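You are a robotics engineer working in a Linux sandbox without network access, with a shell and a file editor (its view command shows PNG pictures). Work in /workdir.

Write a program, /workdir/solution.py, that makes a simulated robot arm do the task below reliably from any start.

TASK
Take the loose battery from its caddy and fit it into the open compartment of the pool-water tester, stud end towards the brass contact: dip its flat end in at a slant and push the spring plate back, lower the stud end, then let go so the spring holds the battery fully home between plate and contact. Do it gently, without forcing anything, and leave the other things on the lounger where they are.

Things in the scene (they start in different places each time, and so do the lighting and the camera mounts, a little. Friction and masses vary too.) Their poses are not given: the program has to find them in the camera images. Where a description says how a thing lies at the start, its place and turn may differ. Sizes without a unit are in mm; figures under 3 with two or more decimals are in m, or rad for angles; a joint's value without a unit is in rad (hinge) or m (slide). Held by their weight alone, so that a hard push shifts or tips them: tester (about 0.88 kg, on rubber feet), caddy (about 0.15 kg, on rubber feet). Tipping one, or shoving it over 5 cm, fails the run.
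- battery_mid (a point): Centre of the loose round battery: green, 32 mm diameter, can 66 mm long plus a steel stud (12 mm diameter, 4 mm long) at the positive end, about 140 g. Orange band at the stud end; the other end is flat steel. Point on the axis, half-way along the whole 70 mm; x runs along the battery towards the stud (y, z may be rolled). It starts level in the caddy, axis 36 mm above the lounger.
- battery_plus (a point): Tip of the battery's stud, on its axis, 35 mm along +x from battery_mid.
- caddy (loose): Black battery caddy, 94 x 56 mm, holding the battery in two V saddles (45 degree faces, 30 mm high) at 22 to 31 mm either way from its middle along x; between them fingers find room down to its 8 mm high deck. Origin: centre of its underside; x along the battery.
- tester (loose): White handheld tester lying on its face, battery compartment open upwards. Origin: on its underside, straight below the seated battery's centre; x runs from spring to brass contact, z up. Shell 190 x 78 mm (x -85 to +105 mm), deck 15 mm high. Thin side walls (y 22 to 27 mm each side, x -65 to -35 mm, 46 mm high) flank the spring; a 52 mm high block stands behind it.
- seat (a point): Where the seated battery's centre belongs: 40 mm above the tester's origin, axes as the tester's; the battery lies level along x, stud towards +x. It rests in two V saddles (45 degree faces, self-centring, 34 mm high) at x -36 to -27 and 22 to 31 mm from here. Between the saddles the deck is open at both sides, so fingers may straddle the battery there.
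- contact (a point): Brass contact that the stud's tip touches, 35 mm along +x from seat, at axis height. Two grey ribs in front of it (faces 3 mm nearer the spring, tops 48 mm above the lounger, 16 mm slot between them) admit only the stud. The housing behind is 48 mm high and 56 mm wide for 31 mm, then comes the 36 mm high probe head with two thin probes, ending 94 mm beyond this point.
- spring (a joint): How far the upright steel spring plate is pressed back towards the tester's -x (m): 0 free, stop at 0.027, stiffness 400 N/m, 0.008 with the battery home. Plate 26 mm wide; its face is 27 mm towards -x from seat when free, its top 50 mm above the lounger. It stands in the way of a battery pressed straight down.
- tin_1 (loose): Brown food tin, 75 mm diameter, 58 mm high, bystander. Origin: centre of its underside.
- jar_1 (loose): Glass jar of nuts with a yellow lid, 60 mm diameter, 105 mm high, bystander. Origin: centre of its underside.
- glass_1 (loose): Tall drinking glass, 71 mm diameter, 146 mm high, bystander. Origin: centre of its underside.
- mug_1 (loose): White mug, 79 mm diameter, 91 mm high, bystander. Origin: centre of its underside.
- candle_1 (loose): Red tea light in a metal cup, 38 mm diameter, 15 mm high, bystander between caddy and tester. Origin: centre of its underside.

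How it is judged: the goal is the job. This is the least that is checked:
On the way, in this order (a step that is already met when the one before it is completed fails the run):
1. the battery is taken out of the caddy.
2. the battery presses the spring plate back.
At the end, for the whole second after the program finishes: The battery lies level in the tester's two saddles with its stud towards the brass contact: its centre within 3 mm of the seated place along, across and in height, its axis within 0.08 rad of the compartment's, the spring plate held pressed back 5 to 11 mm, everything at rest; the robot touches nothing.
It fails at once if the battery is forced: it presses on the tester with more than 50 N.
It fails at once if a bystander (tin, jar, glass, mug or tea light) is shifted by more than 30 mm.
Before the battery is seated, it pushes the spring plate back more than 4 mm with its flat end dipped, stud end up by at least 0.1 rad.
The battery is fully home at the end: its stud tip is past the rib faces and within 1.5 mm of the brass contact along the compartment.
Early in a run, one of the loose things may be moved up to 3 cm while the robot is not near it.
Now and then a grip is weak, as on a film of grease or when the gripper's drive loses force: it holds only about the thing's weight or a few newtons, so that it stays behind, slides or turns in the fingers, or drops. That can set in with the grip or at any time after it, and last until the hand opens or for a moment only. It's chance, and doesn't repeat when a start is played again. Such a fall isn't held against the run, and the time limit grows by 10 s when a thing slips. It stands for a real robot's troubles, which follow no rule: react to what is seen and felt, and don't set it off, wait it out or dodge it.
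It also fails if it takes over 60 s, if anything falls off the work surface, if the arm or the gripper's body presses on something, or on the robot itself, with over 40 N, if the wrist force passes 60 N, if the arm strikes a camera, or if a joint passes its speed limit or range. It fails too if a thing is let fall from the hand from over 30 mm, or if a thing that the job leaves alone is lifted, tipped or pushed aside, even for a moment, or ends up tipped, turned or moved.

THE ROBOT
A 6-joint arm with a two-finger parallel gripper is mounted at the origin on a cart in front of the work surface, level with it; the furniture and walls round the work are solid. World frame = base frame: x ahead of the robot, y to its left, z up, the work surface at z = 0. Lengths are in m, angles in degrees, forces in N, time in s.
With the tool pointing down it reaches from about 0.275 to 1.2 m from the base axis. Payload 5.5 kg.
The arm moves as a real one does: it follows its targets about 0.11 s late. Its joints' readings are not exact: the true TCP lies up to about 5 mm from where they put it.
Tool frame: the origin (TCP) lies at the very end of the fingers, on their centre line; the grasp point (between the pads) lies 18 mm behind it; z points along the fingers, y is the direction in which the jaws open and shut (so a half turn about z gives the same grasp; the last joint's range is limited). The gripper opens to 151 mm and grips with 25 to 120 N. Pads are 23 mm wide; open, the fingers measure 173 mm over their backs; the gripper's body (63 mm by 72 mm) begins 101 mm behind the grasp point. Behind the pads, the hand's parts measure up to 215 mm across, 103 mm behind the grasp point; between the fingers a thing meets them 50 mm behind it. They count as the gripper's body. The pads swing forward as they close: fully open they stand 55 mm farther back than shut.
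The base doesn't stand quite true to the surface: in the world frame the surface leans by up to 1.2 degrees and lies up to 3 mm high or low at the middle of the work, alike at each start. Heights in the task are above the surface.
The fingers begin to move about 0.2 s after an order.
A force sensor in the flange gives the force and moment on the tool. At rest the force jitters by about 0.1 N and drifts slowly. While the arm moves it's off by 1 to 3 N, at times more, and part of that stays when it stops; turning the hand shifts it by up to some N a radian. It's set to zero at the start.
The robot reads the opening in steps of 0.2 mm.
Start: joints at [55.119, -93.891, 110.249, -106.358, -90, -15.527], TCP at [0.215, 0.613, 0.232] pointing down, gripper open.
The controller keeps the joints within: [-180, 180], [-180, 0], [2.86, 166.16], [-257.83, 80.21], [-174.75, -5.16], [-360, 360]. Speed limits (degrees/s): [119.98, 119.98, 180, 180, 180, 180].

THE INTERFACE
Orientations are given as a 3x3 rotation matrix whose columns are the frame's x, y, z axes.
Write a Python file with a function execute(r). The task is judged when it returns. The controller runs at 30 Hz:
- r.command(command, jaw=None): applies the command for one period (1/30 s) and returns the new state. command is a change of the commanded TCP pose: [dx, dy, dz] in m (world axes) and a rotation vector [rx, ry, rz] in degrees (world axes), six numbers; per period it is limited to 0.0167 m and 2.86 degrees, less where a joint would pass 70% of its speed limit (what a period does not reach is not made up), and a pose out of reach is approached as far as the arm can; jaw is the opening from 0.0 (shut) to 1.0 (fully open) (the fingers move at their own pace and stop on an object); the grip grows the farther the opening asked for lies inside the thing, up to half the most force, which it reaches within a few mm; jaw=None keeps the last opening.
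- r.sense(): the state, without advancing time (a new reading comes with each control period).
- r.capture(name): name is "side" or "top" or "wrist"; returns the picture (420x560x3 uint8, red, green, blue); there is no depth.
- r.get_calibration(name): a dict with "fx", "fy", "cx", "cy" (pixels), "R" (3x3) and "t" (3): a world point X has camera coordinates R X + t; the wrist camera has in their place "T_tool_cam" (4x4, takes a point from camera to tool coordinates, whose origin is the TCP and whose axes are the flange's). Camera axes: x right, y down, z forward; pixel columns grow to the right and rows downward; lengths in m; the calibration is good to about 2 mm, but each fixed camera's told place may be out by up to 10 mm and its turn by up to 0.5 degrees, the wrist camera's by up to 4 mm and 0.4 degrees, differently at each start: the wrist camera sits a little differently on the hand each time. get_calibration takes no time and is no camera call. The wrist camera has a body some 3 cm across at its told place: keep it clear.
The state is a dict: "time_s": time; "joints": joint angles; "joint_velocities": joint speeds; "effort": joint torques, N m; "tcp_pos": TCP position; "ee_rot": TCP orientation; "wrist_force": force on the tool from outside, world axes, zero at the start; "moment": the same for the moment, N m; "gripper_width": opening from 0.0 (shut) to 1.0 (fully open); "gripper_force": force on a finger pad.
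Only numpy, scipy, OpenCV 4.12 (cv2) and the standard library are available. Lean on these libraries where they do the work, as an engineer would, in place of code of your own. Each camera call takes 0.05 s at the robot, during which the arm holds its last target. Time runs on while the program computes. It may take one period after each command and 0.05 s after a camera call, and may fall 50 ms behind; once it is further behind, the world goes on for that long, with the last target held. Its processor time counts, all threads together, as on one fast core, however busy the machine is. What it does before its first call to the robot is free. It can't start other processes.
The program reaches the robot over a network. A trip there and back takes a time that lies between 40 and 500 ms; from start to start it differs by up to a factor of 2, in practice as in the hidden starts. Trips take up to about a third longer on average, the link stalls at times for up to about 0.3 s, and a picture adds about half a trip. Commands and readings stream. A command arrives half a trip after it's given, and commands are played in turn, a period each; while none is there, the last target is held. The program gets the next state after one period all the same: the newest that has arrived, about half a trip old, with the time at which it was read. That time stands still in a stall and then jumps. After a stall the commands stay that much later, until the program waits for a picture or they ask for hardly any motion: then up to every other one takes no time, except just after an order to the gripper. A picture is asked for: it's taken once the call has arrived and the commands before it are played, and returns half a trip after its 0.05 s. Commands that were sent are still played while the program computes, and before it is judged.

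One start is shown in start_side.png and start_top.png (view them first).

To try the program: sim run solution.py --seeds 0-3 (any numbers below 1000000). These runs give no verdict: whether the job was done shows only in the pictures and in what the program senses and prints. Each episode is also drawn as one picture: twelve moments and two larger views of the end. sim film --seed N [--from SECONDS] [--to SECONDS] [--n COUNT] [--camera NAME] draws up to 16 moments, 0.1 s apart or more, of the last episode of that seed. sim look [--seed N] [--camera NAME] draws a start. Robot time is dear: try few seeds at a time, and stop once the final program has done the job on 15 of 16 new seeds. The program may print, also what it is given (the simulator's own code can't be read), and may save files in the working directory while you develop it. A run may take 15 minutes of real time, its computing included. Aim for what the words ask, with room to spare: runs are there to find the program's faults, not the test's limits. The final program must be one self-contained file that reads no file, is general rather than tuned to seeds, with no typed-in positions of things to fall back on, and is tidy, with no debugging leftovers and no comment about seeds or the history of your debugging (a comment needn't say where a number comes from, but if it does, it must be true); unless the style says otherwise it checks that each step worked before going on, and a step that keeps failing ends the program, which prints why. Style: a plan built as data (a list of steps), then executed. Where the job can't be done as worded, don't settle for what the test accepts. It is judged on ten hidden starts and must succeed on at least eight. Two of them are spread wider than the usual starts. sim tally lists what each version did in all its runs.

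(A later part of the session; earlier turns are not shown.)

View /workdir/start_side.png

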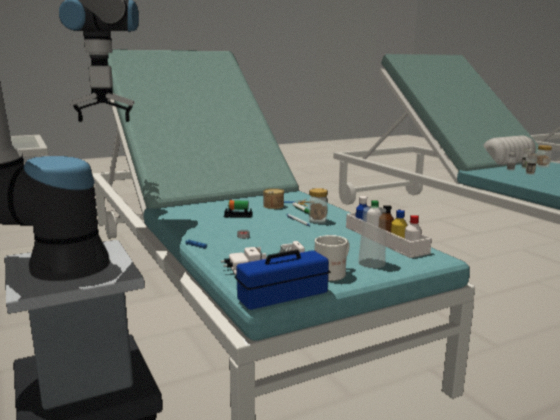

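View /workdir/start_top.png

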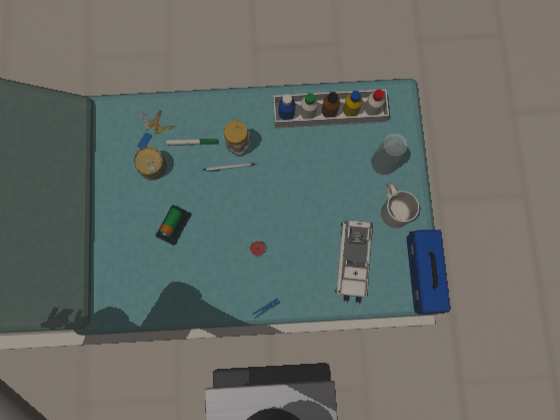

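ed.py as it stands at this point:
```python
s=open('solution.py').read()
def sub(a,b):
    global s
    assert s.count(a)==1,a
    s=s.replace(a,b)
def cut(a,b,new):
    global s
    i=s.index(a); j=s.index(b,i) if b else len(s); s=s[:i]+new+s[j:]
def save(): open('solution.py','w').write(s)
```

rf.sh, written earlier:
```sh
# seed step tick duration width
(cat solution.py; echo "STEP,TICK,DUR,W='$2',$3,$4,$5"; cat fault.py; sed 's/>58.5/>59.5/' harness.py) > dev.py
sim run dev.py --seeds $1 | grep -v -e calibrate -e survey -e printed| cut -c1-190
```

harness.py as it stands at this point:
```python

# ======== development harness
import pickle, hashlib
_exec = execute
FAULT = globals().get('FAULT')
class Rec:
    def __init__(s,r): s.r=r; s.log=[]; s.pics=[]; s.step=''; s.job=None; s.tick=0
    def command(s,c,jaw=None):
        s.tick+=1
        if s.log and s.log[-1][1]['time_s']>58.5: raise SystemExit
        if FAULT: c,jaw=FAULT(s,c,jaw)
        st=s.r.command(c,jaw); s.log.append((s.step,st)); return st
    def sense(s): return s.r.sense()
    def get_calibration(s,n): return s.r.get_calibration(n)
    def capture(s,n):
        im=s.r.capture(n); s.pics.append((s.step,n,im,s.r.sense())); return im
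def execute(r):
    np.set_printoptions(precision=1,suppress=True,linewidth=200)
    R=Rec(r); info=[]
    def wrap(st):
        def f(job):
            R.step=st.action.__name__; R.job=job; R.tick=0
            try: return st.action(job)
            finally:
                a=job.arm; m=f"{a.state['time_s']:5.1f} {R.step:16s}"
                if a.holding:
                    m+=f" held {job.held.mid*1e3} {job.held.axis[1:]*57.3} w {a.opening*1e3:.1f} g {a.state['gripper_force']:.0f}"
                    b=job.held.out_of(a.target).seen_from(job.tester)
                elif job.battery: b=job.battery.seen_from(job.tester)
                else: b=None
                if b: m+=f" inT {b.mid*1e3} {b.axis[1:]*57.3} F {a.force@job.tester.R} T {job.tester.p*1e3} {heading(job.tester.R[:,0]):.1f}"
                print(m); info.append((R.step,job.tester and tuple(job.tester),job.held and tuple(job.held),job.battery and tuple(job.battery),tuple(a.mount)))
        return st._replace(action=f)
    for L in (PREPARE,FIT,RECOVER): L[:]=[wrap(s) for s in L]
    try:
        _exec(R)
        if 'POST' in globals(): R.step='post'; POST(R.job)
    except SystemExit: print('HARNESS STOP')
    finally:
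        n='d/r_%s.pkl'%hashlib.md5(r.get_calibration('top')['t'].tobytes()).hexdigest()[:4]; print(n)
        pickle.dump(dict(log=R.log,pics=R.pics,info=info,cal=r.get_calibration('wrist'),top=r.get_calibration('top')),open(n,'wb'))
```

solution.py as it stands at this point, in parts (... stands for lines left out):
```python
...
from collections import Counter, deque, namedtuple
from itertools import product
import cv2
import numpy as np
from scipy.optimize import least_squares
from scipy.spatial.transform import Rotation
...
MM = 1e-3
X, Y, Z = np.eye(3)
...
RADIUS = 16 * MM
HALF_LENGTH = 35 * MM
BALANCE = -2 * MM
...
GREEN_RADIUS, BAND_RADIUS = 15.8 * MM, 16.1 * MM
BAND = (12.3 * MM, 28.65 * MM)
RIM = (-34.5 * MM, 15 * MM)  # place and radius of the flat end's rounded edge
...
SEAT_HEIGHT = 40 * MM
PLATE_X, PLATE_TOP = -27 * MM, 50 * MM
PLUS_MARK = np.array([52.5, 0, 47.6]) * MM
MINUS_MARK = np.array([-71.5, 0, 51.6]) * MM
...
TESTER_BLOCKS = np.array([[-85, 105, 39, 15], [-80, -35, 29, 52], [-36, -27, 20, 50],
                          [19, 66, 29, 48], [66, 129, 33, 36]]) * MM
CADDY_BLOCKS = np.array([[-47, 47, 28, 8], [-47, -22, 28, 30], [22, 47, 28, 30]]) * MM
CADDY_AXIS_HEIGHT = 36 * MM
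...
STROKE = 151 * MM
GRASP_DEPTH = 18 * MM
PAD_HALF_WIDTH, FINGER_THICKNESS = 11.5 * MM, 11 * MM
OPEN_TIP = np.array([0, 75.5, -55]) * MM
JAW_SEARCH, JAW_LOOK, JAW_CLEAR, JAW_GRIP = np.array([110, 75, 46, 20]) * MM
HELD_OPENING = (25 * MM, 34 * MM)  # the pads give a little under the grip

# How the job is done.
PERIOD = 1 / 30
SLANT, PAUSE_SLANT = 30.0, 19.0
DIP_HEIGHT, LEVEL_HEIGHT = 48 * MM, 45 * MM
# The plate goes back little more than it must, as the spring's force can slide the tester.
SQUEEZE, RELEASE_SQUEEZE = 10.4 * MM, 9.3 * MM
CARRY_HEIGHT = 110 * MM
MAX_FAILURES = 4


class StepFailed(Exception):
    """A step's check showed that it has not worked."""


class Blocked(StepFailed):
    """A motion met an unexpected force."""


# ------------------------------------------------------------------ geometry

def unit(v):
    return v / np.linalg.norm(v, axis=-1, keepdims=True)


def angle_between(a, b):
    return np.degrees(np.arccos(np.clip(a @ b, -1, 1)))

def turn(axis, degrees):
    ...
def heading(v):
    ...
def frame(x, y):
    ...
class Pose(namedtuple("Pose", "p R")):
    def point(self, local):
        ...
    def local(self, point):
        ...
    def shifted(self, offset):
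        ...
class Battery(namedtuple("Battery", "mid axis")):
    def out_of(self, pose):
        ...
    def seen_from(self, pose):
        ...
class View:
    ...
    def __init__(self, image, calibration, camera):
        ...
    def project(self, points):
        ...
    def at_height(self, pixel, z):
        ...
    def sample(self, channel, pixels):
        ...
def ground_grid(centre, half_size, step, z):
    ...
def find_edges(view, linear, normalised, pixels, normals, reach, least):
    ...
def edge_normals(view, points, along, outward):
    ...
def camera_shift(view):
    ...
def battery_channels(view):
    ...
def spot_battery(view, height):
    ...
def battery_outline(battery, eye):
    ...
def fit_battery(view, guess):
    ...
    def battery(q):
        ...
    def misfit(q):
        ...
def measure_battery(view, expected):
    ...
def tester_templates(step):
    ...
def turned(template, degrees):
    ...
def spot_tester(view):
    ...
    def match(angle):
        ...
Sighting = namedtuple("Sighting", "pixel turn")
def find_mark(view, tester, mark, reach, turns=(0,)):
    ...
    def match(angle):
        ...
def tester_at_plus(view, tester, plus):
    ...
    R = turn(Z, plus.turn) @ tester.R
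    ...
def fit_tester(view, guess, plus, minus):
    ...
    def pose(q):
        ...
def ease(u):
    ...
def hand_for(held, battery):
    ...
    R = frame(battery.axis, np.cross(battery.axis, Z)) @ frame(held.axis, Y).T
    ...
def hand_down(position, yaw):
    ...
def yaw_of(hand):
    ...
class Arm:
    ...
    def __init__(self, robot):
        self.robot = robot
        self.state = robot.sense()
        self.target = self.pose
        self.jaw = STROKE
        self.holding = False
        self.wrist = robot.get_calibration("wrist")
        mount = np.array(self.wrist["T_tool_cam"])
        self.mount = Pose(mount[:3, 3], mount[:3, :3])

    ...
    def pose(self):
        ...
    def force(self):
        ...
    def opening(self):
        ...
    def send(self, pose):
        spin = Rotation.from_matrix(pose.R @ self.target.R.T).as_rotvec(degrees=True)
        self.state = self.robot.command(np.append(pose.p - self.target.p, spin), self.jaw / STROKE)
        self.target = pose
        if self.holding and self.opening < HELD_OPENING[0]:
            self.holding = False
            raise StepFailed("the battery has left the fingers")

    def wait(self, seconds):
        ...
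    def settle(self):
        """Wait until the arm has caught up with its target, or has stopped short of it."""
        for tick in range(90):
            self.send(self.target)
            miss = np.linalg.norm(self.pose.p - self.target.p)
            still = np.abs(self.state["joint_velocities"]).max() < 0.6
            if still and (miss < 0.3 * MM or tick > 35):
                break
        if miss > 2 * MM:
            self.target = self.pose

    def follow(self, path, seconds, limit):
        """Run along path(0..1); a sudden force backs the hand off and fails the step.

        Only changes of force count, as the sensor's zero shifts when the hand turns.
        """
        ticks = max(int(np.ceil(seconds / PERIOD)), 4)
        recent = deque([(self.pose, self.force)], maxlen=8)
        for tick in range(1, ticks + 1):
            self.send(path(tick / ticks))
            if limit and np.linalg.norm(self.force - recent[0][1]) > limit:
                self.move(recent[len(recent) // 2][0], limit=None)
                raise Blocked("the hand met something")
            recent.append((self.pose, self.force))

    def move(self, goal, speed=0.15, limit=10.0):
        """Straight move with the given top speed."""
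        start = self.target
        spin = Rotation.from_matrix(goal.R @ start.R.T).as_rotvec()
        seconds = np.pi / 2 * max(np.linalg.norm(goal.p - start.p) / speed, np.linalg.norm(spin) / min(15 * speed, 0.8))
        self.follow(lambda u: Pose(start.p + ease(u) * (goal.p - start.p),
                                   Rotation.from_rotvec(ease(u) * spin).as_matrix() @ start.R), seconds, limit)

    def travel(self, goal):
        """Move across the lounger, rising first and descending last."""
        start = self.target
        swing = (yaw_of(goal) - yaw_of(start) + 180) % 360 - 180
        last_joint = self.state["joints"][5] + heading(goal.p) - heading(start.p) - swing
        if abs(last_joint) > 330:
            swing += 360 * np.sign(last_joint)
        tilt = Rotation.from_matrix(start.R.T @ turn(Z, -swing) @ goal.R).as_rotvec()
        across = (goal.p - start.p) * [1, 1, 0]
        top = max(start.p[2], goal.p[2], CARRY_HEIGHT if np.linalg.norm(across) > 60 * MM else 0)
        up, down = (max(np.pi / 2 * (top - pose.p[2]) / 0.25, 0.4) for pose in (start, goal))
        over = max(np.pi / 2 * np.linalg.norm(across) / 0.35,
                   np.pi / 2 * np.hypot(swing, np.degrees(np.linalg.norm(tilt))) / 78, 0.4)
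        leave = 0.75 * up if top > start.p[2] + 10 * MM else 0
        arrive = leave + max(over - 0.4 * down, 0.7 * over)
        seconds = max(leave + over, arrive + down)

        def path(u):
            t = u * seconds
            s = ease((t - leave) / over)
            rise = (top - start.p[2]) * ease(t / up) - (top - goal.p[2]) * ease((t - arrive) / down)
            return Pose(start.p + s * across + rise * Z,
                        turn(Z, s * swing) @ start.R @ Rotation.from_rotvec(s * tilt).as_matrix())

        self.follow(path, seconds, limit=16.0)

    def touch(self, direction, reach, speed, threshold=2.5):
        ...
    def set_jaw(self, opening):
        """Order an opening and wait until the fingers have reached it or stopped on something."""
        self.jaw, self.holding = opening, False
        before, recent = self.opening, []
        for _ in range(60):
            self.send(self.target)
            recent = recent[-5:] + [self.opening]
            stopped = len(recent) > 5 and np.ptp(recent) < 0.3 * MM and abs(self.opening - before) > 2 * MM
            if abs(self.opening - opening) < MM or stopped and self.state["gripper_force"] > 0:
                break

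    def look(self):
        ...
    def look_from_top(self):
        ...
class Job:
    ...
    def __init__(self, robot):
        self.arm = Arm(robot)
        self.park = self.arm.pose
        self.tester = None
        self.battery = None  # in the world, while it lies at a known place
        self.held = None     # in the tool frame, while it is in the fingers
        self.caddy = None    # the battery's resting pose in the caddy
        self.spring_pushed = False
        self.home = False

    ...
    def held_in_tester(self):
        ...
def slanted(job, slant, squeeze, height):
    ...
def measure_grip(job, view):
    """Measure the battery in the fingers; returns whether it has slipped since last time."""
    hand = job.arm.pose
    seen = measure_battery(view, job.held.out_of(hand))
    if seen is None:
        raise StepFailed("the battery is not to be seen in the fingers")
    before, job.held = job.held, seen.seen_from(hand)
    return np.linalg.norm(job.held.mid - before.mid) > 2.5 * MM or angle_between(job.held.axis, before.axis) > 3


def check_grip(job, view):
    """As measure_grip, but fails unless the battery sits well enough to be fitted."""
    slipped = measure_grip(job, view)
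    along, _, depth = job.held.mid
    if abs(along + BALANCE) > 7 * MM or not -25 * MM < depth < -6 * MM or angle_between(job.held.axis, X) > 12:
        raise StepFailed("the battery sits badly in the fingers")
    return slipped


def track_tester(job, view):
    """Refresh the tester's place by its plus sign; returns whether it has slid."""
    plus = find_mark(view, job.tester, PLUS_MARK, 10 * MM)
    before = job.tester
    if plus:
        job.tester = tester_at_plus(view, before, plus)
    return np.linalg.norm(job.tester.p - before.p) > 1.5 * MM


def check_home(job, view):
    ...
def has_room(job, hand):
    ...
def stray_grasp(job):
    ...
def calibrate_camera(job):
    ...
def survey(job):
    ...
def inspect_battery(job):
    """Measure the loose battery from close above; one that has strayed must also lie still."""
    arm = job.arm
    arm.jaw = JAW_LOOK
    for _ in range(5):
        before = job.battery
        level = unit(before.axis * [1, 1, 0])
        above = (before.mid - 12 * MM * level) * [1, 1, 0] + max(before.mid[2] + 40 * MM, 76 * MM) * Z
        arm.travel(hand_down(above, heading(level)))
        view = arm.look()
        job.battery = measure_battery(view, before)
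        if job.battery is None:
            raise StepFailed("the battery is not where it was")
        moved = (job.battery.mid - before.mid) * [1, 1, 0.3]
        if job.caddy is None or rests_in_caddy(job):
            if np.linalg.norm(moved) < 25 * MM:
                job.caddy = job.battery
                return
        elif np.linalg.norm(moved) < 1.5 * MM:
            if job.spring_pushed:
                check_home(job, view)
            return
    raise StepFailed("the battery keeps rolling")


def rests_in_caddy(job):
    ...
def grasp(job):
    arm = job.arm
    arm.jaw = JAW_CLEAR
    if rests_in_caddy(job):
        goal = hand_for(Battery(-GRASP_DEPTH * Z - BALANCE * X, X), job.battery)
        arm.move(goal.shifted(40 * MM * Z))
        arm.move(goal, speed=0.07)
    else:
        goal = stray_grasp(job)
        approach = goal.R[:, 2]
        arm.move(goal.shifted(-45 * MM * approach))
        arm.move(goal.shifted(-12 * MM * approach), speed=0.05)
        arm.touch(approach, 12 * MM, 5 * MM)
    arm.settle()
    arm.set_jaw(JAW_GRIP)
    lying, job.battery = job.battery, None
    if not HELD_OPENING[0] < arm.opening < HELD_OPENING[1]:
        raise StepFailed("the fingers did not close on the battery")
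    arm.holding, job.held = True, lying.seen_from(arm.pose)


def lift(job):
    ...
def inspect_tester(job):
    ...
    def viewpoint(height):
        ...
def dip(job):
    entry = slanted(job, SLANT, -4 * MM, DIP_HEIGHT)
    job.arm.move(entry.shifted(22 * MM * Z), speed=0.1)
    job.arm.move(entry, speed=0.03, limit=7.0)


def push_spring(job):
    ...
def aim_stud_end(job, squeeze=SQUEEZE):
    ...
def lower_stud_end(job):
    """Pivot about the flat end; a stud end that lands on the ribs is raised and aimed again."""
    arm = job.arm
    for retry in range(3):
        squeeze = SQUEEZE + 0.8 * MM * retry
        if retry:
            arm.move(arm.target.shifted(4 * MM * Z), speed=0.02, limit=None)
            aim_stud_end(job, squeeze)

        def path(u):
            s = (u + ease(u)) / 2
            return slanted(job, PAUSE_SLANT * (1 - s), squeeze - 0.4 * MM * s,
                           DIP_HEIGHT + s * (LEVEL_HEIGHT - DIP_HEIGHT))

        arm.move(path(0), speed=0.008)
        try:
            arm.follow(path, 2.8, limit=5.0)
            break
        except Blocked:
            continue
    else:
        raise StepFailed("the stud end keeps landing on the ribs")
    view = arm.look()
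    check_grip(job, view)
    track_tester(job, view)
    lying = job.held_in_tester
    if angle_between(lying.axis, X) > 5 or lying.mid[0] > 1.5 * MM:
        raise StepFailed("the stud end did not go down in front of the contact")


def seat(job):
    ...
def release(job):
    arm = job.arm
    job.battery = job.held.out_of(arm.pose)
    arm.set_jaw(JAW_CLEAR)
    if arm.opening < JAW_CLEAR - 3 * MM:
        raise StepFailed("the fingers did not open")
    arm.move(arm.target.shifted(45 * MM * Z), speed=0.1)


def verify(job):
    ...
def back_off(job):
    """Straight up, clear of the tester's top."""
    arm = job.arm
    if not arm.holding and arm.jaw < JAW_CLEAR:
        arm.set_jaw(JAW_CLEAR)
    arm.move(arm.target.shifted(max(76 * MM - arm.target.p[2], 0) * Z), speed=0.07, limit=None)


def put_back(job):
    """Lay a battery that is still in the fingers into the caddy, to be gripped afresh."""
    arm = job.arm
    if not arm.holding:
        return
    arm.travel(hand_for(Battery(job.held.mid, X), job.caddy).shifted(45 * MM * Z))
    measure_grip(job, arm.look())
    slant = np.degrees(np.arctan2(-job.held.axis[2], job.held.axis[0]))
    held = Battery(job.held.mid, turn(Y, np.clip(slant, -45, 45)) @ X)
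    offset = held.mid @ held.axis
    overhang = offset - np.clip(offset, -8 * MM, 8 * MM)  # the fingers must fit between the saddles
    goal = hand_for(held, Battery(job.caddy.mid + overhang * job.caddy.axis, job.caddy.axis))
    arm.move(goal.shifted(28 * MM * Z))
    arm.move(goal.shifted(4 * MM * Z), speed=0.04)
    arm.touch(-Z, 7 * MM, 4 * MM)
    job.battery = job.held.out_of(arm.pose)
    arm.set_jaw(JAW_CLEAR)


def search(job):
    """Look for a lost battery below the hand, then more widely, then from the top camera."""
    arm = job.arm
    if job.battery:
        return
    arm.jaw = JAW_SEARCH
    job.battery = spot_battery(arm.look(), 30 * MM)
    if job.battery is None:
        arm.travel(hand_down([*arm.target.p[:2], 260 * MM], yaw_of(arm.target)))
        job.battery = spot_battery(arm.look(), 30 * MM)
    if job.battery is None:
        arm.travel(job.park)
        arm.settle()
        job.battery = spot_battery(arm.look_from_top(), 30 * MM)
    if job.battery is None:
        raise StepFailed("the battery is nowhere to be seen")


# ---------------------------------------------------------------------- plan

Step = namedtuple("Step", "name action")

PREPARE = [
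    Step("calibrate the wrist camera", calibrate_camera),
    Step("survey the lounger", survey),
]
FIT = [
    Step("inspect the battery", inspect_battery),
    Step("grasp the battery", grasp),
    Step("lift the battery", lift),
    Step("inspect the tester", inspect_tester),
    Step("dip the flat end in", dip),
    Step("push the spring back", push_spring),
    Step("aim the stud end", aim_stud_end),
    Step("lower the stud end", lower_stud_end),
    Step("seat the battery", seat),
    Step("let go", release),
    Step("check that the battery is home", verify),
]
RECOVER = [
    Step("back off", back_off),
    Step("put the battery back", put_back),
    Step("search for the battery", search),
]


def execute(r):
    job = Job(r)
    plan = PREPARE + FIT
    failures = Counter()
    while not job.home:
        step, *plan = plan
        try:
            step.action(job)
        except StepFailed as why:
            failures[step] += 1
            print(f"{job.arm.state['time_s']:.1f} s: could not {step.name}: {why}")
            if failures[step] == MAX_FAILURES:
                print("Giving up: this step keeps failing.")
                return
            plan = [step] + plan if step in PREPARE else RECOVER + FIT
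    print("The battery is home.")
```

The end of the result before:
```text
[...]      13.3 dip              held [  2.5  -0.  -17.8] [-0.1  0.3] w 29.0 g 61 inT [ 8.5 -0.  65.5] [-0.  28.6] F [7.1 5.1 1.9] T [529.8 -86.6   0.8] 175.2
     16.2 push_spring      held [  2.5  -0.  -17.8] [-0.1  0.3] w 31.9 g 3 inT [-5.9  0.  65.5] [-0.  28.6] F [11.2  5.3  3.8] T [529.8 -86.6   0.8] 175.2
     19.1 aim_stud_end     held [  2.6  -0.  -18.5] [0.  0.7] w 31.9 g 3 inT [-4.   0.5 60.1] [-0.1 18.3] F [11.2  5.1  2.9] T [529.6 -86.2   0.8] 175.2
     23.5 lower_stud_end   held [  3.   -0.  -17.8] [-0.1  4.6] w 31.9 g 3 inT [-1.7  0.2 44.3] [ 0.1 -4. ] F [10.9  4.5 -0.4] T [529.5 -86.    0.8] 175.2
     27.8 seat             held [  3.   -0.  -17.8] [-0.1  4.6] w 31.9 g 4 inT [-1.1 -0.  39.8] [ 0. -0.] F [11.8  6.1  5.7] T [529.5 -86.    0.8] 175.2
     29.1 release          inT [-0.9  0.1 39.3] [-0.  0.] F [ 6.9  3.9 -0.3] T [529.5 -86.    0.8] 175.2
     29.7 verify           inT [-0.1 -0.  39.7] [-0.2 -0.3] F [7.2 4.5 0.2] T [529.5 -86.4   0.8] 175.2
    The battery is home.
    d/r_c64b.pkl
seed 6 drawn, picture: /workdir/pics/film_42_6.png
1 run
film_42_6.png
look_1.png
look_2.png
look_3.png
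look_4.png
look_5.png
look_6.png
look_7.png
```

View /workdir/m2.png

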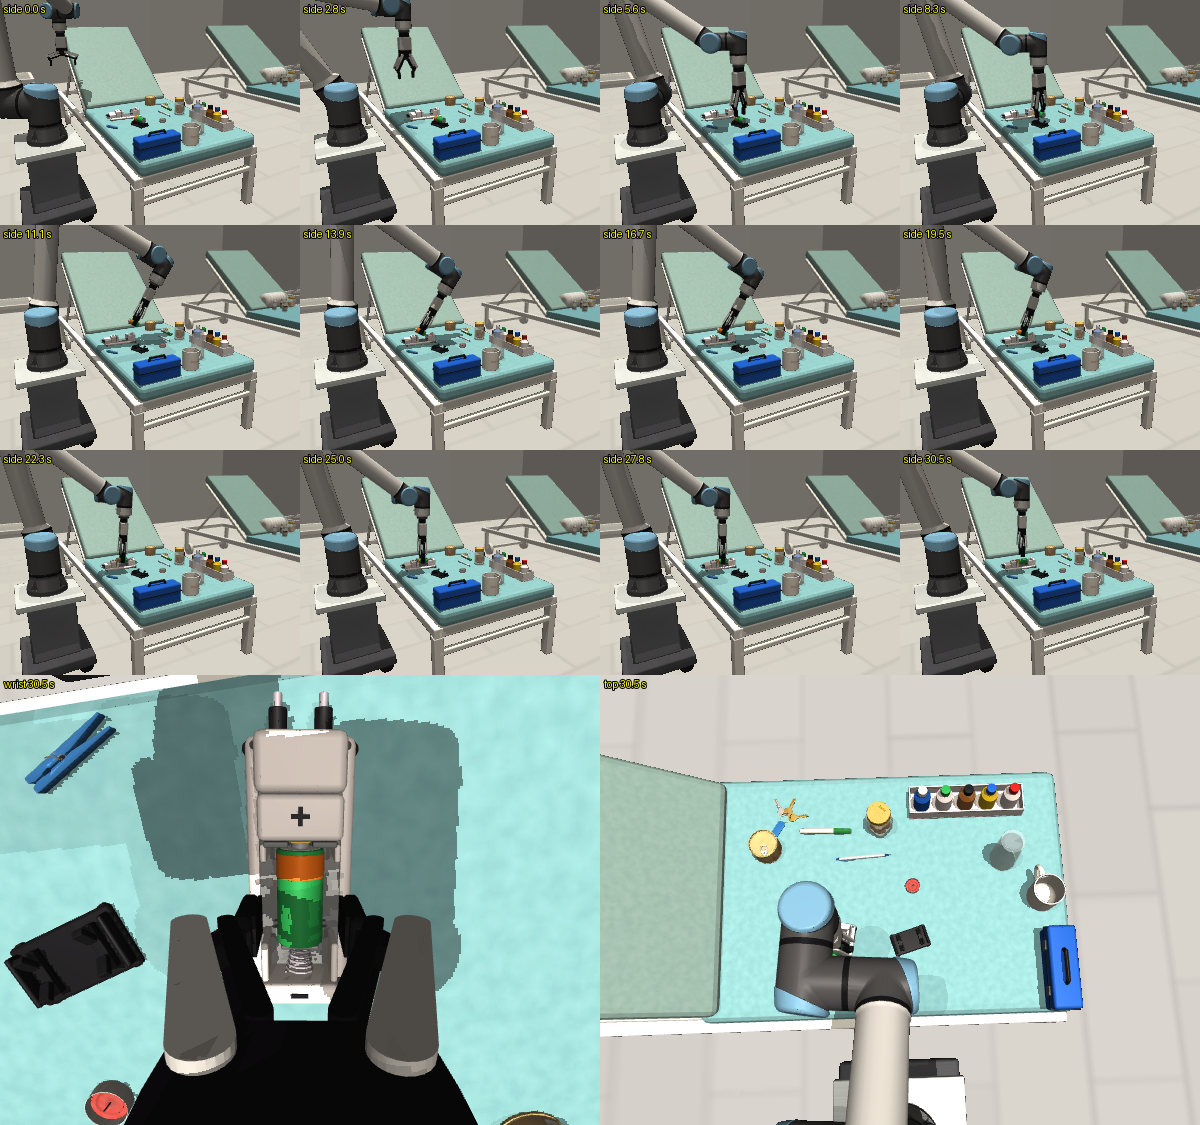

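```bash
cd /workdir; python3 - <<'E'
import pickle,numpy as np
np.set_printoptions(precision=2,suppress=True)
d=pickle.load(open('d/r_3eb7.pkl','rb')); last=None
for n,s in d['log']:
    k=(round(s['gripper_width']*151,1),round(s['gripper_force']/2))
    if k!=last and 7<s['time_s']<14: print(round(s['time_s'],2),n,k[0],round(s['gripper_force'],1),s['wrist_force'])
    last=k
E
sim film --seed 4 --from 11.3 --to 12.4 --n 12 --camera wrist
```

```text
7.42 lift 29.0 60.5 [-1.39 -1.44 -1.59]
8.46 inspect_tester 30.5 29.9 [-1.65 -1.14 -1.17]
8.49 inspect_tester 31.4 11.5 [-1.46 -1.22 -1.37]
8.53 inspect_tester 31.4 9.2 [-1.45 -1.27 -1.15]
8.56 inspect_tester 29.4 39.9 [-1.45 -1.09 -1.72]
8.6 inspect_tester 28.3 65.7 [-1.52 -0.96 -1.89]
picture: /workdir/pics/part_0_4.png
```

View /workdir/pics/part_0_4.png

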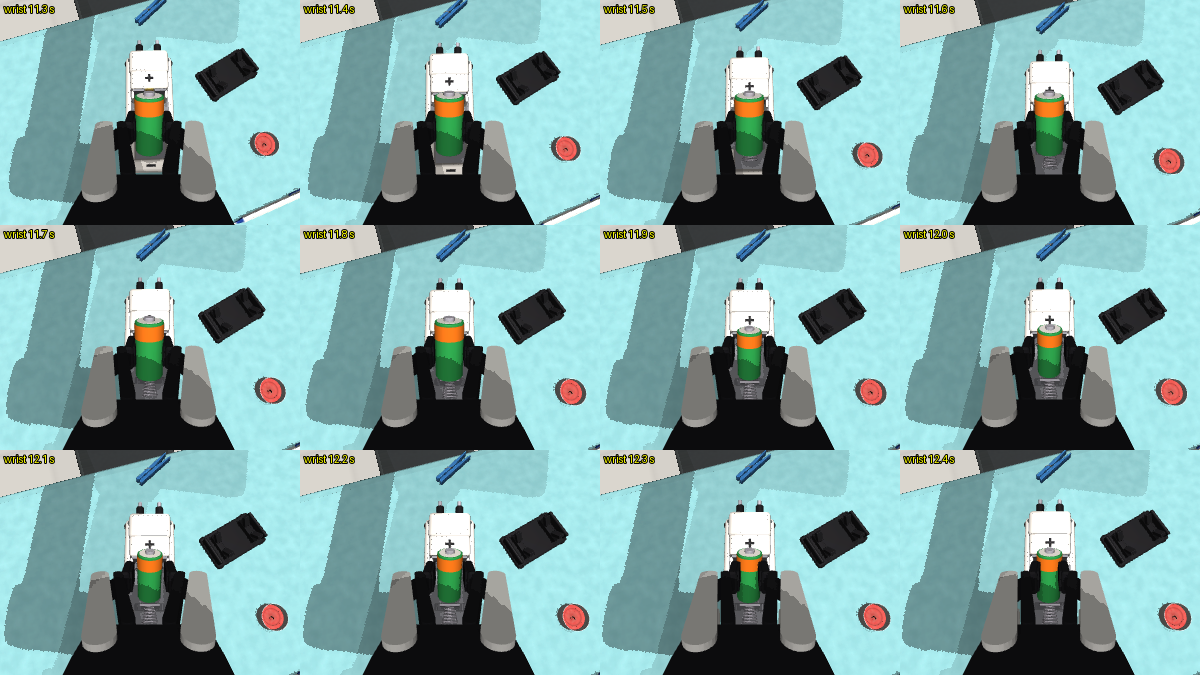

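```bash
cd /workdir; python3 - <<'E'
from ed import *
cut("    def send(","    def wait(",'''    @property
    def holding(self):
        return self.grip is not None

    @property
    def slipping(self):
        """The opening changes as soon as the grip slackens or the battery moves along the pads."""
        return self.holding and abs(self.opening - self.grip) > 0.55 * MM

    def send(self, pose):
        spin = Rotation.from_matrix(pose.R @ self.target.R.T).as_rotvec(degrees=True)
        self.state = self.robot.command(np.append(pose.p - self.target.p, spin), self.jaw / STROKE)
        self.target = pose
        if self.holding and self.opening < HELD_OPENING[0]:
            self.grip = None
            self.move(self.pose.shifted(2 * MM * Z), speed=0.3, limit=None)
            raise StepFailed("the battery has left the fingers")

''')
sub("        self.holding = False\n        self.wrist","        self.grip = None  # the opening on the held battery\n        self.wrist")
sub("self.jaw, self.holding = opening, False","self.jaw, self.grip = opening, None")
sub("arm.holding, job.held = True, lying","arm.grip, job.held = arm.opening, lying")
sub("< 0.6\n            if still and (miss < 0.3 * MM or tick > 35):","< 0.5\n            if still and (miss < 0.7 * MM and tick > 2 or tick > 35):")
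cut("    def follow(","    def move(",'''    def follow(self, path, seconds, limit):
        """Run along path(0..1); a sudden force, or a slip low down, backs the hand off and fails.

        Only changes of force count, as the sensor's zero shifts when the hand turns.
        """
        ticks = max(int(np.ceil(seconds / PERIOD)), 4)
        recent = deque([(self.pose, self.force)], maxlen=8)
        wary = path(1).p[2] < min(self.target.p[2] + 5 * MM, 80 * MM)
        for tick in range(1, ticks + 1):
            self.send(path(tick / ticks))
            blocked = limit and np.linalg.norm(self.force - recent[0][1]) > limit
            slipping = limit and wary and self.slipping
            if blocked or slipping:
                self.move(recent[len(recent) // 2][0], speed=0.3, limit=None)
                raise Slipped("the battery slips") if slipping else Blocked("the hand met something")
            recent.append((self.pose, self.force))

''')
sub('''unexpected force."""
''','''unexpected force."""


class Slipped(StepFailed):
    """The grip changed during a motion."""
''')
sub('''    def travel(self, goal):
        """Move across the lounger, rising first and descending last."""''','''    def travel(self, goal, height=CARRY_HEIGHT):
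        """Move across the lounger, rising first and descending last."""''')
sub("CARRY_HEIGHT if np.linalg","height if np.linalg")
sub('''    before, job.held = job.held, seen.seen_from(hand)
''','''    before, job.held = job.held, seen.seen_from(hand)
    job.arm.grip = job.arm.opening
''')
sub('''        raise StepFailed("the battery sits badly in the fingers")
''','''        raise BadGrip("the battery sits badly in the fingers")
''')
sub('''class Slipped(''','''class BadGrip(StepFailed):
    """The battery must be gripped afresh."""


class Slipped(''')
sub('raise StepFailed("the battery is not to be seen in the fingers")','raise BadGrip("the battery is not to be seen in the fingers")')
sub('''def track_tester(job, view):''','''def track_tester(job, view, reach=10 * MM):''')
sub("job.tester, PLUS_MARK, 10 * MM)","job.tester, PLUS_MARK, reach)")
sub('''            if job.spring_pushed:
''','''            track_tester(job, view, 45 * MM)
            if job.spring_pushed:
''')
sub("job.arm.move(entry.shifted(22 * MM * Z), speed=0.1)","job.arm.move(entry.shifted(22 * MM * Z), speed=0.07)")
sub('''        except Blocked:
            continue
''','''        except Slipped:
            break
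        except Blocked:
            continue
''')
cut("def put_back","    slant = np.degrees(np.arctan2",'''def put_back(job):
    """Lay a battery that is still in the fingers into the caddy, to be gripped afresh."""
    arm = job.arm
    if not arm.holding:
        return
    arm.travel(hand_for(Battery(job.held.mid, X), job.caddy).shifted(CLEAR_HEIGHT * Z - job.caddy.mid[2] * Z
               - job.held.mid[2] * Z), CLEAR_HEIGHT + 10 * MM)
    measure_grip(job, arm.look())
''')
sub('''    arm.travel(hand_for(Battery(job.held.mid, X), job.caddy).shifted(CLEAR_HEIGHT * Z - job.caddy.mid[2] * Z
               - job.held.mid[2] * Z), CLEAR_HEIGHT + 10 * MM)
''','''    arm.travel(hand_down([*job.caddy.mid[:2], CLEAR_HEIGHT], heading(job.caddy.axis)), CLEAR_HEIGHT + 10 * MM)
''')
sub("CARRY_HEIGHT = 110 * MM","CLEAR_HEIGHT, CARRY_HEIGHT = 80 * MM, 110 * MM")
sub("5 * MM, 80 * MM)","5 * MM, CLEAR_HEIGHT - MM)")
sub("max(76 * MM - arm.target.p[2], 0)","max(CLEAR_HEIGHT - arm.target.p[2], 0)")
sub('''        arm.set_jaw(JAW_CLEAR)
    arm.move(arm.target.shifted(max(''','''        arm.set_jaw(JAW_CLEAR)
    arm.move(arm.target.shifted(max(''')
cut("FIT = [",None,'''FETCH = [
    Step("inspect the battery", inspect_battery),
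    Step("grasp the battery", grasp),
    Step("lift the battery", lift),
]
INSERT = [
    Step("inspect the tester", inspect_tester),
    Step("dip the flat end in", dip),
    Step("push the spring back", push_spring),
    Step("aim the stud end", aim_stud_end),
    Step("lower the stud end", lower_stud_end),
    Step("seat the battery", seat),
    Step("let go", release),
    Step("check that the battery is home", verify),
]
WITHDRAW = [
    Step("back off", back_off),
]
RESET = [
    Step("put the battery back", put_back),
    Step("search for the battery", search),
]


def plan_after_failure(job, step, why, rest):
    if step in PREPARE:
        return [step] + rest
    if step in INSERT and job.arm.holding and not isinstance(why, BadGrip) and job.tries_with_grip < 2:
        return WITHDRAW + INSERT
    return WITHDRAW + RESET + FETCH + INSERT


def execute(r):
    job = Job(r)
    plan = PREPARE + FETCH + INSERT
    failures = Counter()
    while not job.home:
        step, *plan = plan
        try:
            step.action(job)
        except StepFailed as why:
            print(f"{job.arm.state['time_s']:.1f} s: could not {step.name}: {why}")
            failures[step] += 1
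            job.tries_with_grip += 1
            if failures[step] == MAX_FAILURES:
                print("Giving up: this step keeps failing.")
                return
            plan = plan_after_failure(job, step, why, plan)
    print("The battery is home.")
''')
sub("        self.spring_pushed = False\n","        self.tries_with_grip = 0\n        self.spring_pushed = False\n")
sub("lying.seen_from(arm.pose)\n","lying.seen_from(arm.pose)\n    job.tries_with_grip = 0\n")
save()
E
sed -i 's/(PREPARE,FIT,RECOVER)/(PREPARE,FETCH,INSERT,WITHDRAW,RESET)/' harness.py
bash rf.sh 4 dip 20 12 36; bash rf.sh 6 push_spring 35 12 36; bash rf.sh 2 lower_stud_end 10 3 33
```

```text
seed 4: ran (56.48 s, 0.23 s of it while the program computed)
  peaks (forces smoothed over 0.04 s; joint_speed as a share of its limit): {'wrist_N': 24.63, 'joint_speed': 0.5}
      4.5 inspect_battery  inT [  41.3 -125.4   32.8] [-48.6  -2.1] F [-2.4  0.8  0.3] T [498. -54.   0.] 162.0
      6.5 grasp            held [  2.1  -0.2 -17.7] [ 0. -0.] w 29.4 g 59 inT [  41.5 -125.3   32.5] [-48.6  -2.1] F [ 2.6  1.9 11. ] T [498. -54.   0.] 162.0
      7.5 lift             held [  3.3  -0.  -20.2] [-0.1 -1.2] w 29.2 g 60 inT [  42.1 -126.5   64.9] [-48.6  -0.9] F [-2.5  0.5 -2. ] T [498. -54.   0.] 162.0
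     11.1 inspect_tester   held [  2.7  -0.  -19. ] [-0.1 -0.4] w 29.2 g 61 inT [-24.    1.3  99.6] [-1.2 28.6] F [-7.1 -0.9 -3.5] T [528.5 -69.2   0.2] 163.5
     12.2 dip              held [  2.7  -0.  -19. ] [-0.1 -0.4] w 36.1 g 0 inT [ 4.9  0.1 88.8] [-0.1 28.7] F [-7.3 -1.2 -2. ] T [528.5 -69.2   0.2] 163.5
    12.2 s: could not dip the flat end in: the battery slips
     12.4 back_off         held [  2.7  -0.  -19. ] [-0.1 -0.4] w 36.1 g 0 inT [ 4.9  0.1 97.7] [-0.1 28.7] F [-7.1 -0.9 -3. ] T [528.5 -69.2   0.2] 163.5
     12.6 inspect_tester  
    12.6 s: could not inspect the tester: the battery has left the fingers
     13.3 back_off        
     13.3 put_back        
     13.9 search           inT [ 6.1  0.1 29.8] [-1.  0.] F [-7.2 -1.2 -1.9] T [528.5 -69.2   0.2] 163.5
     16.6 inspect_battery  inT [10.9  0.3 48.7] [-1.2 34.8] F [-6.1 -0.6 -0.2] T [528.7 -69.1   0.2] 163.5
     22.7 grasp            held [ 18.   -0.  -12.5] [-0.  -2.5] w 28.1 g 62 inT [11.1  0.4 48.5] [-1.2 34.9] F [-8.  -1.6  2.7] T [528.7 -69.1   0.2] 163.5
     23.8 lift             held [15.9 -0.  -6.4] [-0.  -0.9] w 28.1 g 61 inT [12.8  0.3 72.3] [-1.2 33.6] F [-7.  -0.7 -4.7] T [528.7 -69.1   0.2] 163.5
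    23.8 s: could not lift the battery: the battery sits badly in the fingers
     24.3 back_off         held [15.9 -0.  -6.4] [-0.  -0.9] w 28.1 g 61 inT [12.8  0.3 94.3] [-1.2 33.6] F [-7.1 -1.  -4.3] T [528.7 -69.1   0.2] 163.5
     29.9 put_back         inT [  75.8 -139.4   32.3] [-49.4  -2.1] F [-2.4  0.8  0.3] T [528.7 -69.1   0.2] 163.5
     29.9 search           inT [  75.8 -139.4   32.3] [-49.4  -2.1] F [-2.4  0.8  0.3] T [528.7 -69.1   0.2] 163.5
     31.2 inspect_battery  inT [  76.1 -139.5   33.4] [-49.3  -2.2] F [-2.5  1.  -0.3] T [528.7 -69.1   0.2] 163.5
     36.5 grasp            held [  2.1  -0.3 -11.6] [ 0. -0.] w 28.8 g 60 inT [  76.4 -139.5   33. ] [-49.3  -2.2] F [ 2.2  1.  10.7] T [528.7 -69.1   0.2] 163.5
     37.8 lift             held [  2.8  -0.1 -12.8] [-0.2 -1.2] w 28.5 g 61 inT [  76.6 -140.2   64.2] [-49.3  -1. ] F [-2.3  0.5 -2.3] T [528.7 -69.1   0.2] 163.5
     41.3 inspect_tester   held [  2.2  -0.  -11.7] [-0.1 -0.3] w 28.5 g 61 inT [-24.9  -0.4 100.1] [ 0.1 28.6] F [-7.  -0.8 -3.9] T [528.5 -69.2   0.1] 163.4
     43.3 dip              held [  2.2  -0.  -11.7] [-0.1 -0.3] w 28.5 g 61 inT [ 8.5 -0.  65.5] [-0.  28.6] F [-6.9 -0.8 -4.1] T [528.5 -69.2   0.1] 163.4
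     45.0 push_spring      held [  2.2  -0.  -11.7] [-0.1 -0.3] w 28.5 g 61 inT [-5.9  0.  65.5] [-0.  28.6] F [-3.3 -0.4 -2.2] T [528.5 -69.2   0.1] 163.4
     46.8 aim_stud_end     held [  2.6  -0.1 -12.6] [-0.1 -0.6] w 28.5 g 61 inT [-3.5  0.2 60.3] [ 0.  18.9] F [-3.6 -0.7 -0.5] T [528.6 -69.    0.1] 163.4
     51.2 lower_stud_end   held [  2.8  -0.1 -13. ] [-0.1 -0.8] w 28.5 g 61 inT [-1.8  0.3 45.5] [-0.   0.3] F [-3.1 -1.  -1.1] T [528.6 -68.7   0.1] 163.4
     53.4 seat             held [  2.8  -0.1 -13. ] [-0.1 -0.8] w 28.5 g 61 inT [-1.2  0.  40.9] [0. 0.] F [-2.3  1.5  3.5] T [528.6 -68.7   0.1] 163.4
     54.6 release          inT [-0.8  0.1 40.3] [-0.  0.] F [-6.2 -1.1 -0.4] T [528.6 -68.7   0.1] 163.4
     55.1 verify           inT [-0.4  0.3 39.7] [-0.3 -1. ] F [-6.2 -0.8 -0.1] T [528.6 -69.    0.1] 163.4
    The battery is home.
    d/r_c015.pkl
seed 4 drawn, picture: /workdir/pics/film_43_4.png
1 run
seed 6: ran (25.41 s, 0.12 s of it while the program computed)
  peaks (forces smoothed over 0.04 s; joint_speed as a share of its limit): {'wrist_N': 10.32, 'joint_speed': 0.45}
      4.5 inspect_battery  inT [ -34.9 -274.4   35.2] [-36.1  -0.7] F [5.8 1.7 0.2] T [504. -84.   0.] 176.0
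      6.6 grasp            held [  2.2  -0.2 -17.6] [ 0. -0.] w 29.2 g 60 inT [ -34.7 -274.3   34.8] [-36.1  -0.7] F [8.8 1.7 8.7] T [504. -84.   0.] 176.0
      7.9 lift             held [  2.4  -0.  -17.7] [-0.1  0.3] w 29.0 g 61 inT [ -34.6 -274.6   64.8] [-36.1  -1. ] F [ 5.4  1.4 -1.1] T [504. -84.   0.] 176.0
     11.6 inspect_tester   held [  2.6  -0.  -17.9] [-0.   0.2] w 29.0 g 61 inT [-23.5  -0.8  99.3] [ 0.7 28.7] F [7.1 4.9 2.3] T [529.8 -86.6   0.8] 175.1
     13.5 dip              held [  2.6  -0.  -17.9] [-0.   0.2] w 29.0 g 61 inT [ 8.5 -0.  65.5] [-0.  28.6] F [7.4 4.6 1.9] T [529.8 -86.6   0.8] 175.1
     15.6 push_spring      held [  2.6  -0.  -17.9] [-0.   0.2] w 36.1 g 0 inT [-5.9  0.  65.5] [-0.  28.6] F [7.5 4.6 3.1] T [529.8 -86.6   0.8] 175.1
    15.6 s: could not push the spring back: the spring does not push back
     16.3 back_off         held [  2.6  -0.  -17.9] [-0.   0.2] w 29.2 g 60 inT [-5.9  0.  96. ] [-0.  28.6] F [7.4 5.4 0.9] T [529.8 -86.6   0.8] 175.1
     17.9 inspect_tester   held [  2.6  -0.  -17.9] [-0.   0.2] w 29.2 g 60 inT [-52.3   0.3 122. ] [-0.  28.6] F [7.5 4.6 1.5] T [529.8 -86.6   0.8] 175.1
    17.9 s: could not inspect the tester: the battery is not to be seen in the fingers
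     18.0 back_off         held [  2.6  -0.  -17.9] [-0.   0.2] w 29.2 g 60 inT [-52.3   0.3 122. ] [-0.  28.6] F [7.5 4.6 1.5] T [529.8 -86.6   0.8] 175.1
     20.1 put_back         held [  2.6  -0.  -17.9] [-0.   0.2] w 28.8 g 64 inT [  -2.8 -276.9   97.1] [-35.4  -0.2] F [ 5.7  1.  -0.5] T [529.8 -86.6   0.8] 175.1
    20.1 s: could not put the battery back: the battery is not to be seen in the fingers
     20.3 back_off         held [  2.6  -0.  -17.9] [-0.   0.2] w 28.8 g 64 inT [  -2.8 -276.9   97.1] [-35.4  -0.2] F [ 5.7  1.1 -0.5] T [529.8 -86.6   0.8] 175.1
     21.5 put_back         held [  2.6  -0.  -17.9] [-0.   0.2] w 28.8 g 64 inT [  -2.8 -276.9   97.1] [-35.4  -0.2] F [ 5.6  1.3 -0.6] T [529.8 -86.6   0.8] 175.1
    21.5 s: could not put the battery back: the battery is not to be seen in the fingers
     21.6 back_off         held [  2.6  -0.  -17.9] [-0.   0.2] w 28.8 g 64 inT [  -2.8 -276.9   97.1] [-35.4  -0.2] F [ 5.6  1.3 -0.5] T [529.8 -86.6   0.8] 175.1
     22.7 put_back         held [  2.6  -0.  -17.9] [-0.   0.2] w 28.8 g 64 inT [  -2.8 -276.9   97.1] [-35.4  -0.2] F [ 5.7  1.3 -0.7] T [529.8 -86.6   0.8] 175.1
    22.7 s: could not put the battery back: the battery is not to be seen in the fingers
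     22.9 back_off         held [  2.6  -0.  -17.9] [-0.   0.2] w 28.8 g 64 inT [  -2.8 -276.9   97.1] [-35.4  -0.2] F [ 5.8  1.3 -0.7] T [529.8 -86.6   0.8] 175.1
     24.0 put_back         held [  2.6  -0.  -17.9] [-0.   0.2] w 28.8 g 64 inT [  -2.8 -276.9   97.1] [-35.4  -0.2] F [ 5.7  1.3 -0.6] T [529.8 -86.6   0.8] 175.1
    24.0 s: could not put the battery back: the battery is not to be seen in the fingers
    Giving up: this step keeps failing.
    d/r_c64b.pkl
seed 6 drawn, picture: /workdir/pics/film_44_6.png
1 run
seed 2: ran (60.93 s, 0.09 s of it while the program computed)
  peaks (forces smoothed over 0.04 s; joint_speed as a share of its limit): {'wrist_N': 14.9, 'joint_speed': 0.59}
      3.9 inspect_battery  inT [ 104.9 -293.3   34.8] [-57.1  -0.3] F [-0.1  0.3  0.4] T [546. -90.   0.] 164.0
      6.0 grasp            held [  1.9  -0.2 -17.6] [0. 0.] w 29.2 g 59 inT [ 105.1 -293.2   34.5] [-57.1  -0.3] F [ 4.6  1.9 10.7] T [546. -90.   0.] 164.0
      7.1 lift             held [  2.1  -0.  -17.6] [0.  0.1] w 29.0 g 61 inT [ 104.9 -293.4   64.4] [-57.1  -0.4] F [-0.1  0.1 -1.5] T [546. -90.   0.] 164.0
     11.3 inspect_tester   held [  2.1  -0.  -17.7] [0.1 0.1] w 29.0 g 61 inT [-23.3  -0.5  99.8] [ 0.6 29.1] F [ 1.3 -2.5 -1.2] T [555.9 -86.2   1.3] 163.4
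     13.3 dip              held [  2.1  -0.  -17.7] [0.1 0.1] w 29.0 g 61 inT [ 8.5  0.  65.5] [ 0.  28.7] F [ 1.3 -2.9 -1.6] T [555.9 -86.2   1.3] 163.4
     15.0 push_spring      held [  2.1  -0.  -17.7] [0.1 0.1] w 29.0 g 61 inT [-5.9 -0.  65.5] [ 0.  28.7] F [ 5.4 -2.   0.1] T [555.9 -86.2   1.3] 163.4
     16.8 aim_stud_end     held [  2.4  -0.1 -18.1] [0.1 0.1] w 29.0 g 61 inT [-3.7  0.1 59.8] [-0.  18.7] F [ 5.  -2.1  1.1] T [555.8 -86.1   1.3] 163.4
     17.8 lower_stud_end  
    17.8 s: could not lower the stud end: the battery has left the fingers
     19.1 back_off        
     19.1 put_back        
     19.8 search           inT [ 6.   0.  28.7] [0.2 0. ] F [ 1.6 -2.4 -0.2] T [555.8 -86.1   1.3] 163.4
     21.0 inspect_battery 
    21.0 s: could not inspect the battery: the battery is not where it was
     21.1 back_off        
     21.1 put_back        
     23.4 search           inT [ 1.3  0.1 28.7] [1.1 0. ] F [ 1.9 -2.4 -0. ] T [555.8 -86.1   1.3] 163.4
     26.8 inspect_battery  inT [16.3 -0.  49.2] [ 0.4 40.3] F [ 1.8 -2.2 -0.2] T [556.2 -86.4   1.3] 163.4
     32.1 grasp            held [ 13.1   0.1 -24.4] [ -0.  -40.3] w 28.8 g 60 inT [16.6 -0.1 48.9] [ 0.4 40.3] F [ 1.9 -2.4  3. ] T [556.2 -86.4   1.3] 163.4
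     33.3 lift             held [ 12.3   0.1 -22.6] [ -0.  -40.2] w 28.8 g 61 inT [15.8 -0.1 77.1] [ 0.4 40.2] F [ 2.1 -2.2 -1.5] T [556.2 -86.4   1.3] 163.4
    33.3 s: could not lift the battery: the battery sits badly in the fingers
     33.8 back_off         held [ 12.3   0.1 -22.6] [ -0.  -40.2] w 28.8 g 61 inT [ 15.8  -0.1 101.3] [ 0.4 40.2] F [ 2.5 -2.1 -1.4] T [556.2 -86.4   1.3] 163.4
     41.4 put_back         inT [ 115.2 -301.8   33.2] [-57.2  -0.3] F [-0.  -0.5  0. ] T [556.2 -86.4   1.3] 163.4
     41.4 search           inT [ 115.2 -301.8   33.2] [-57.2  -0.3] F [-0.  -0.5  0. ] T [556.2 -86.4   1.3] 163.4
     44.3 inspect_battery  inT [ 115.  -298.2   30.4] [-55.   15.6] F [-0.2 -0.1 -0. ] T [556.2 -86.4   1.3] 163.4
     49.9 grasp            held [  5.8  -0.1 -11.8] [0. 0.] w 28.5 g 60 inT [ 115.1 -298.1   30.2] [-55.   15.6] F [3.9 2.1 7.9] T [556.2 -86.4   1.3] 163.4
     50.6 lift            
    50.6 s: could not lift the battery: the battery has left the fingers
     52.0 back_off        
     52.0 put_back        
     52.4 search           inT [ 115.  -294.9   28.7] [-57.1   0. ] F [ 0.1  0.1 -0.2] T [556.2 -86.4   1.3] 163.4
     54.6 inspect_battery  inT [ 114.3 -298.8   31.4] [-54.9  15.9] F [0.3 0.4 0.1] T [556.2 -86.4   1.3] 163.4
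     59.5 grasp            inT [ 114.3 -298.8   31.4] [-54.9  15.9] F [0.1 0.4 0.1] T [556.2 -86.4   1.3] 163.4
    HARNESS STOP
    d/r_4108.pkl
seed 2 drawn, picture: /workdir/pics/film_45_2.png
1 run
```

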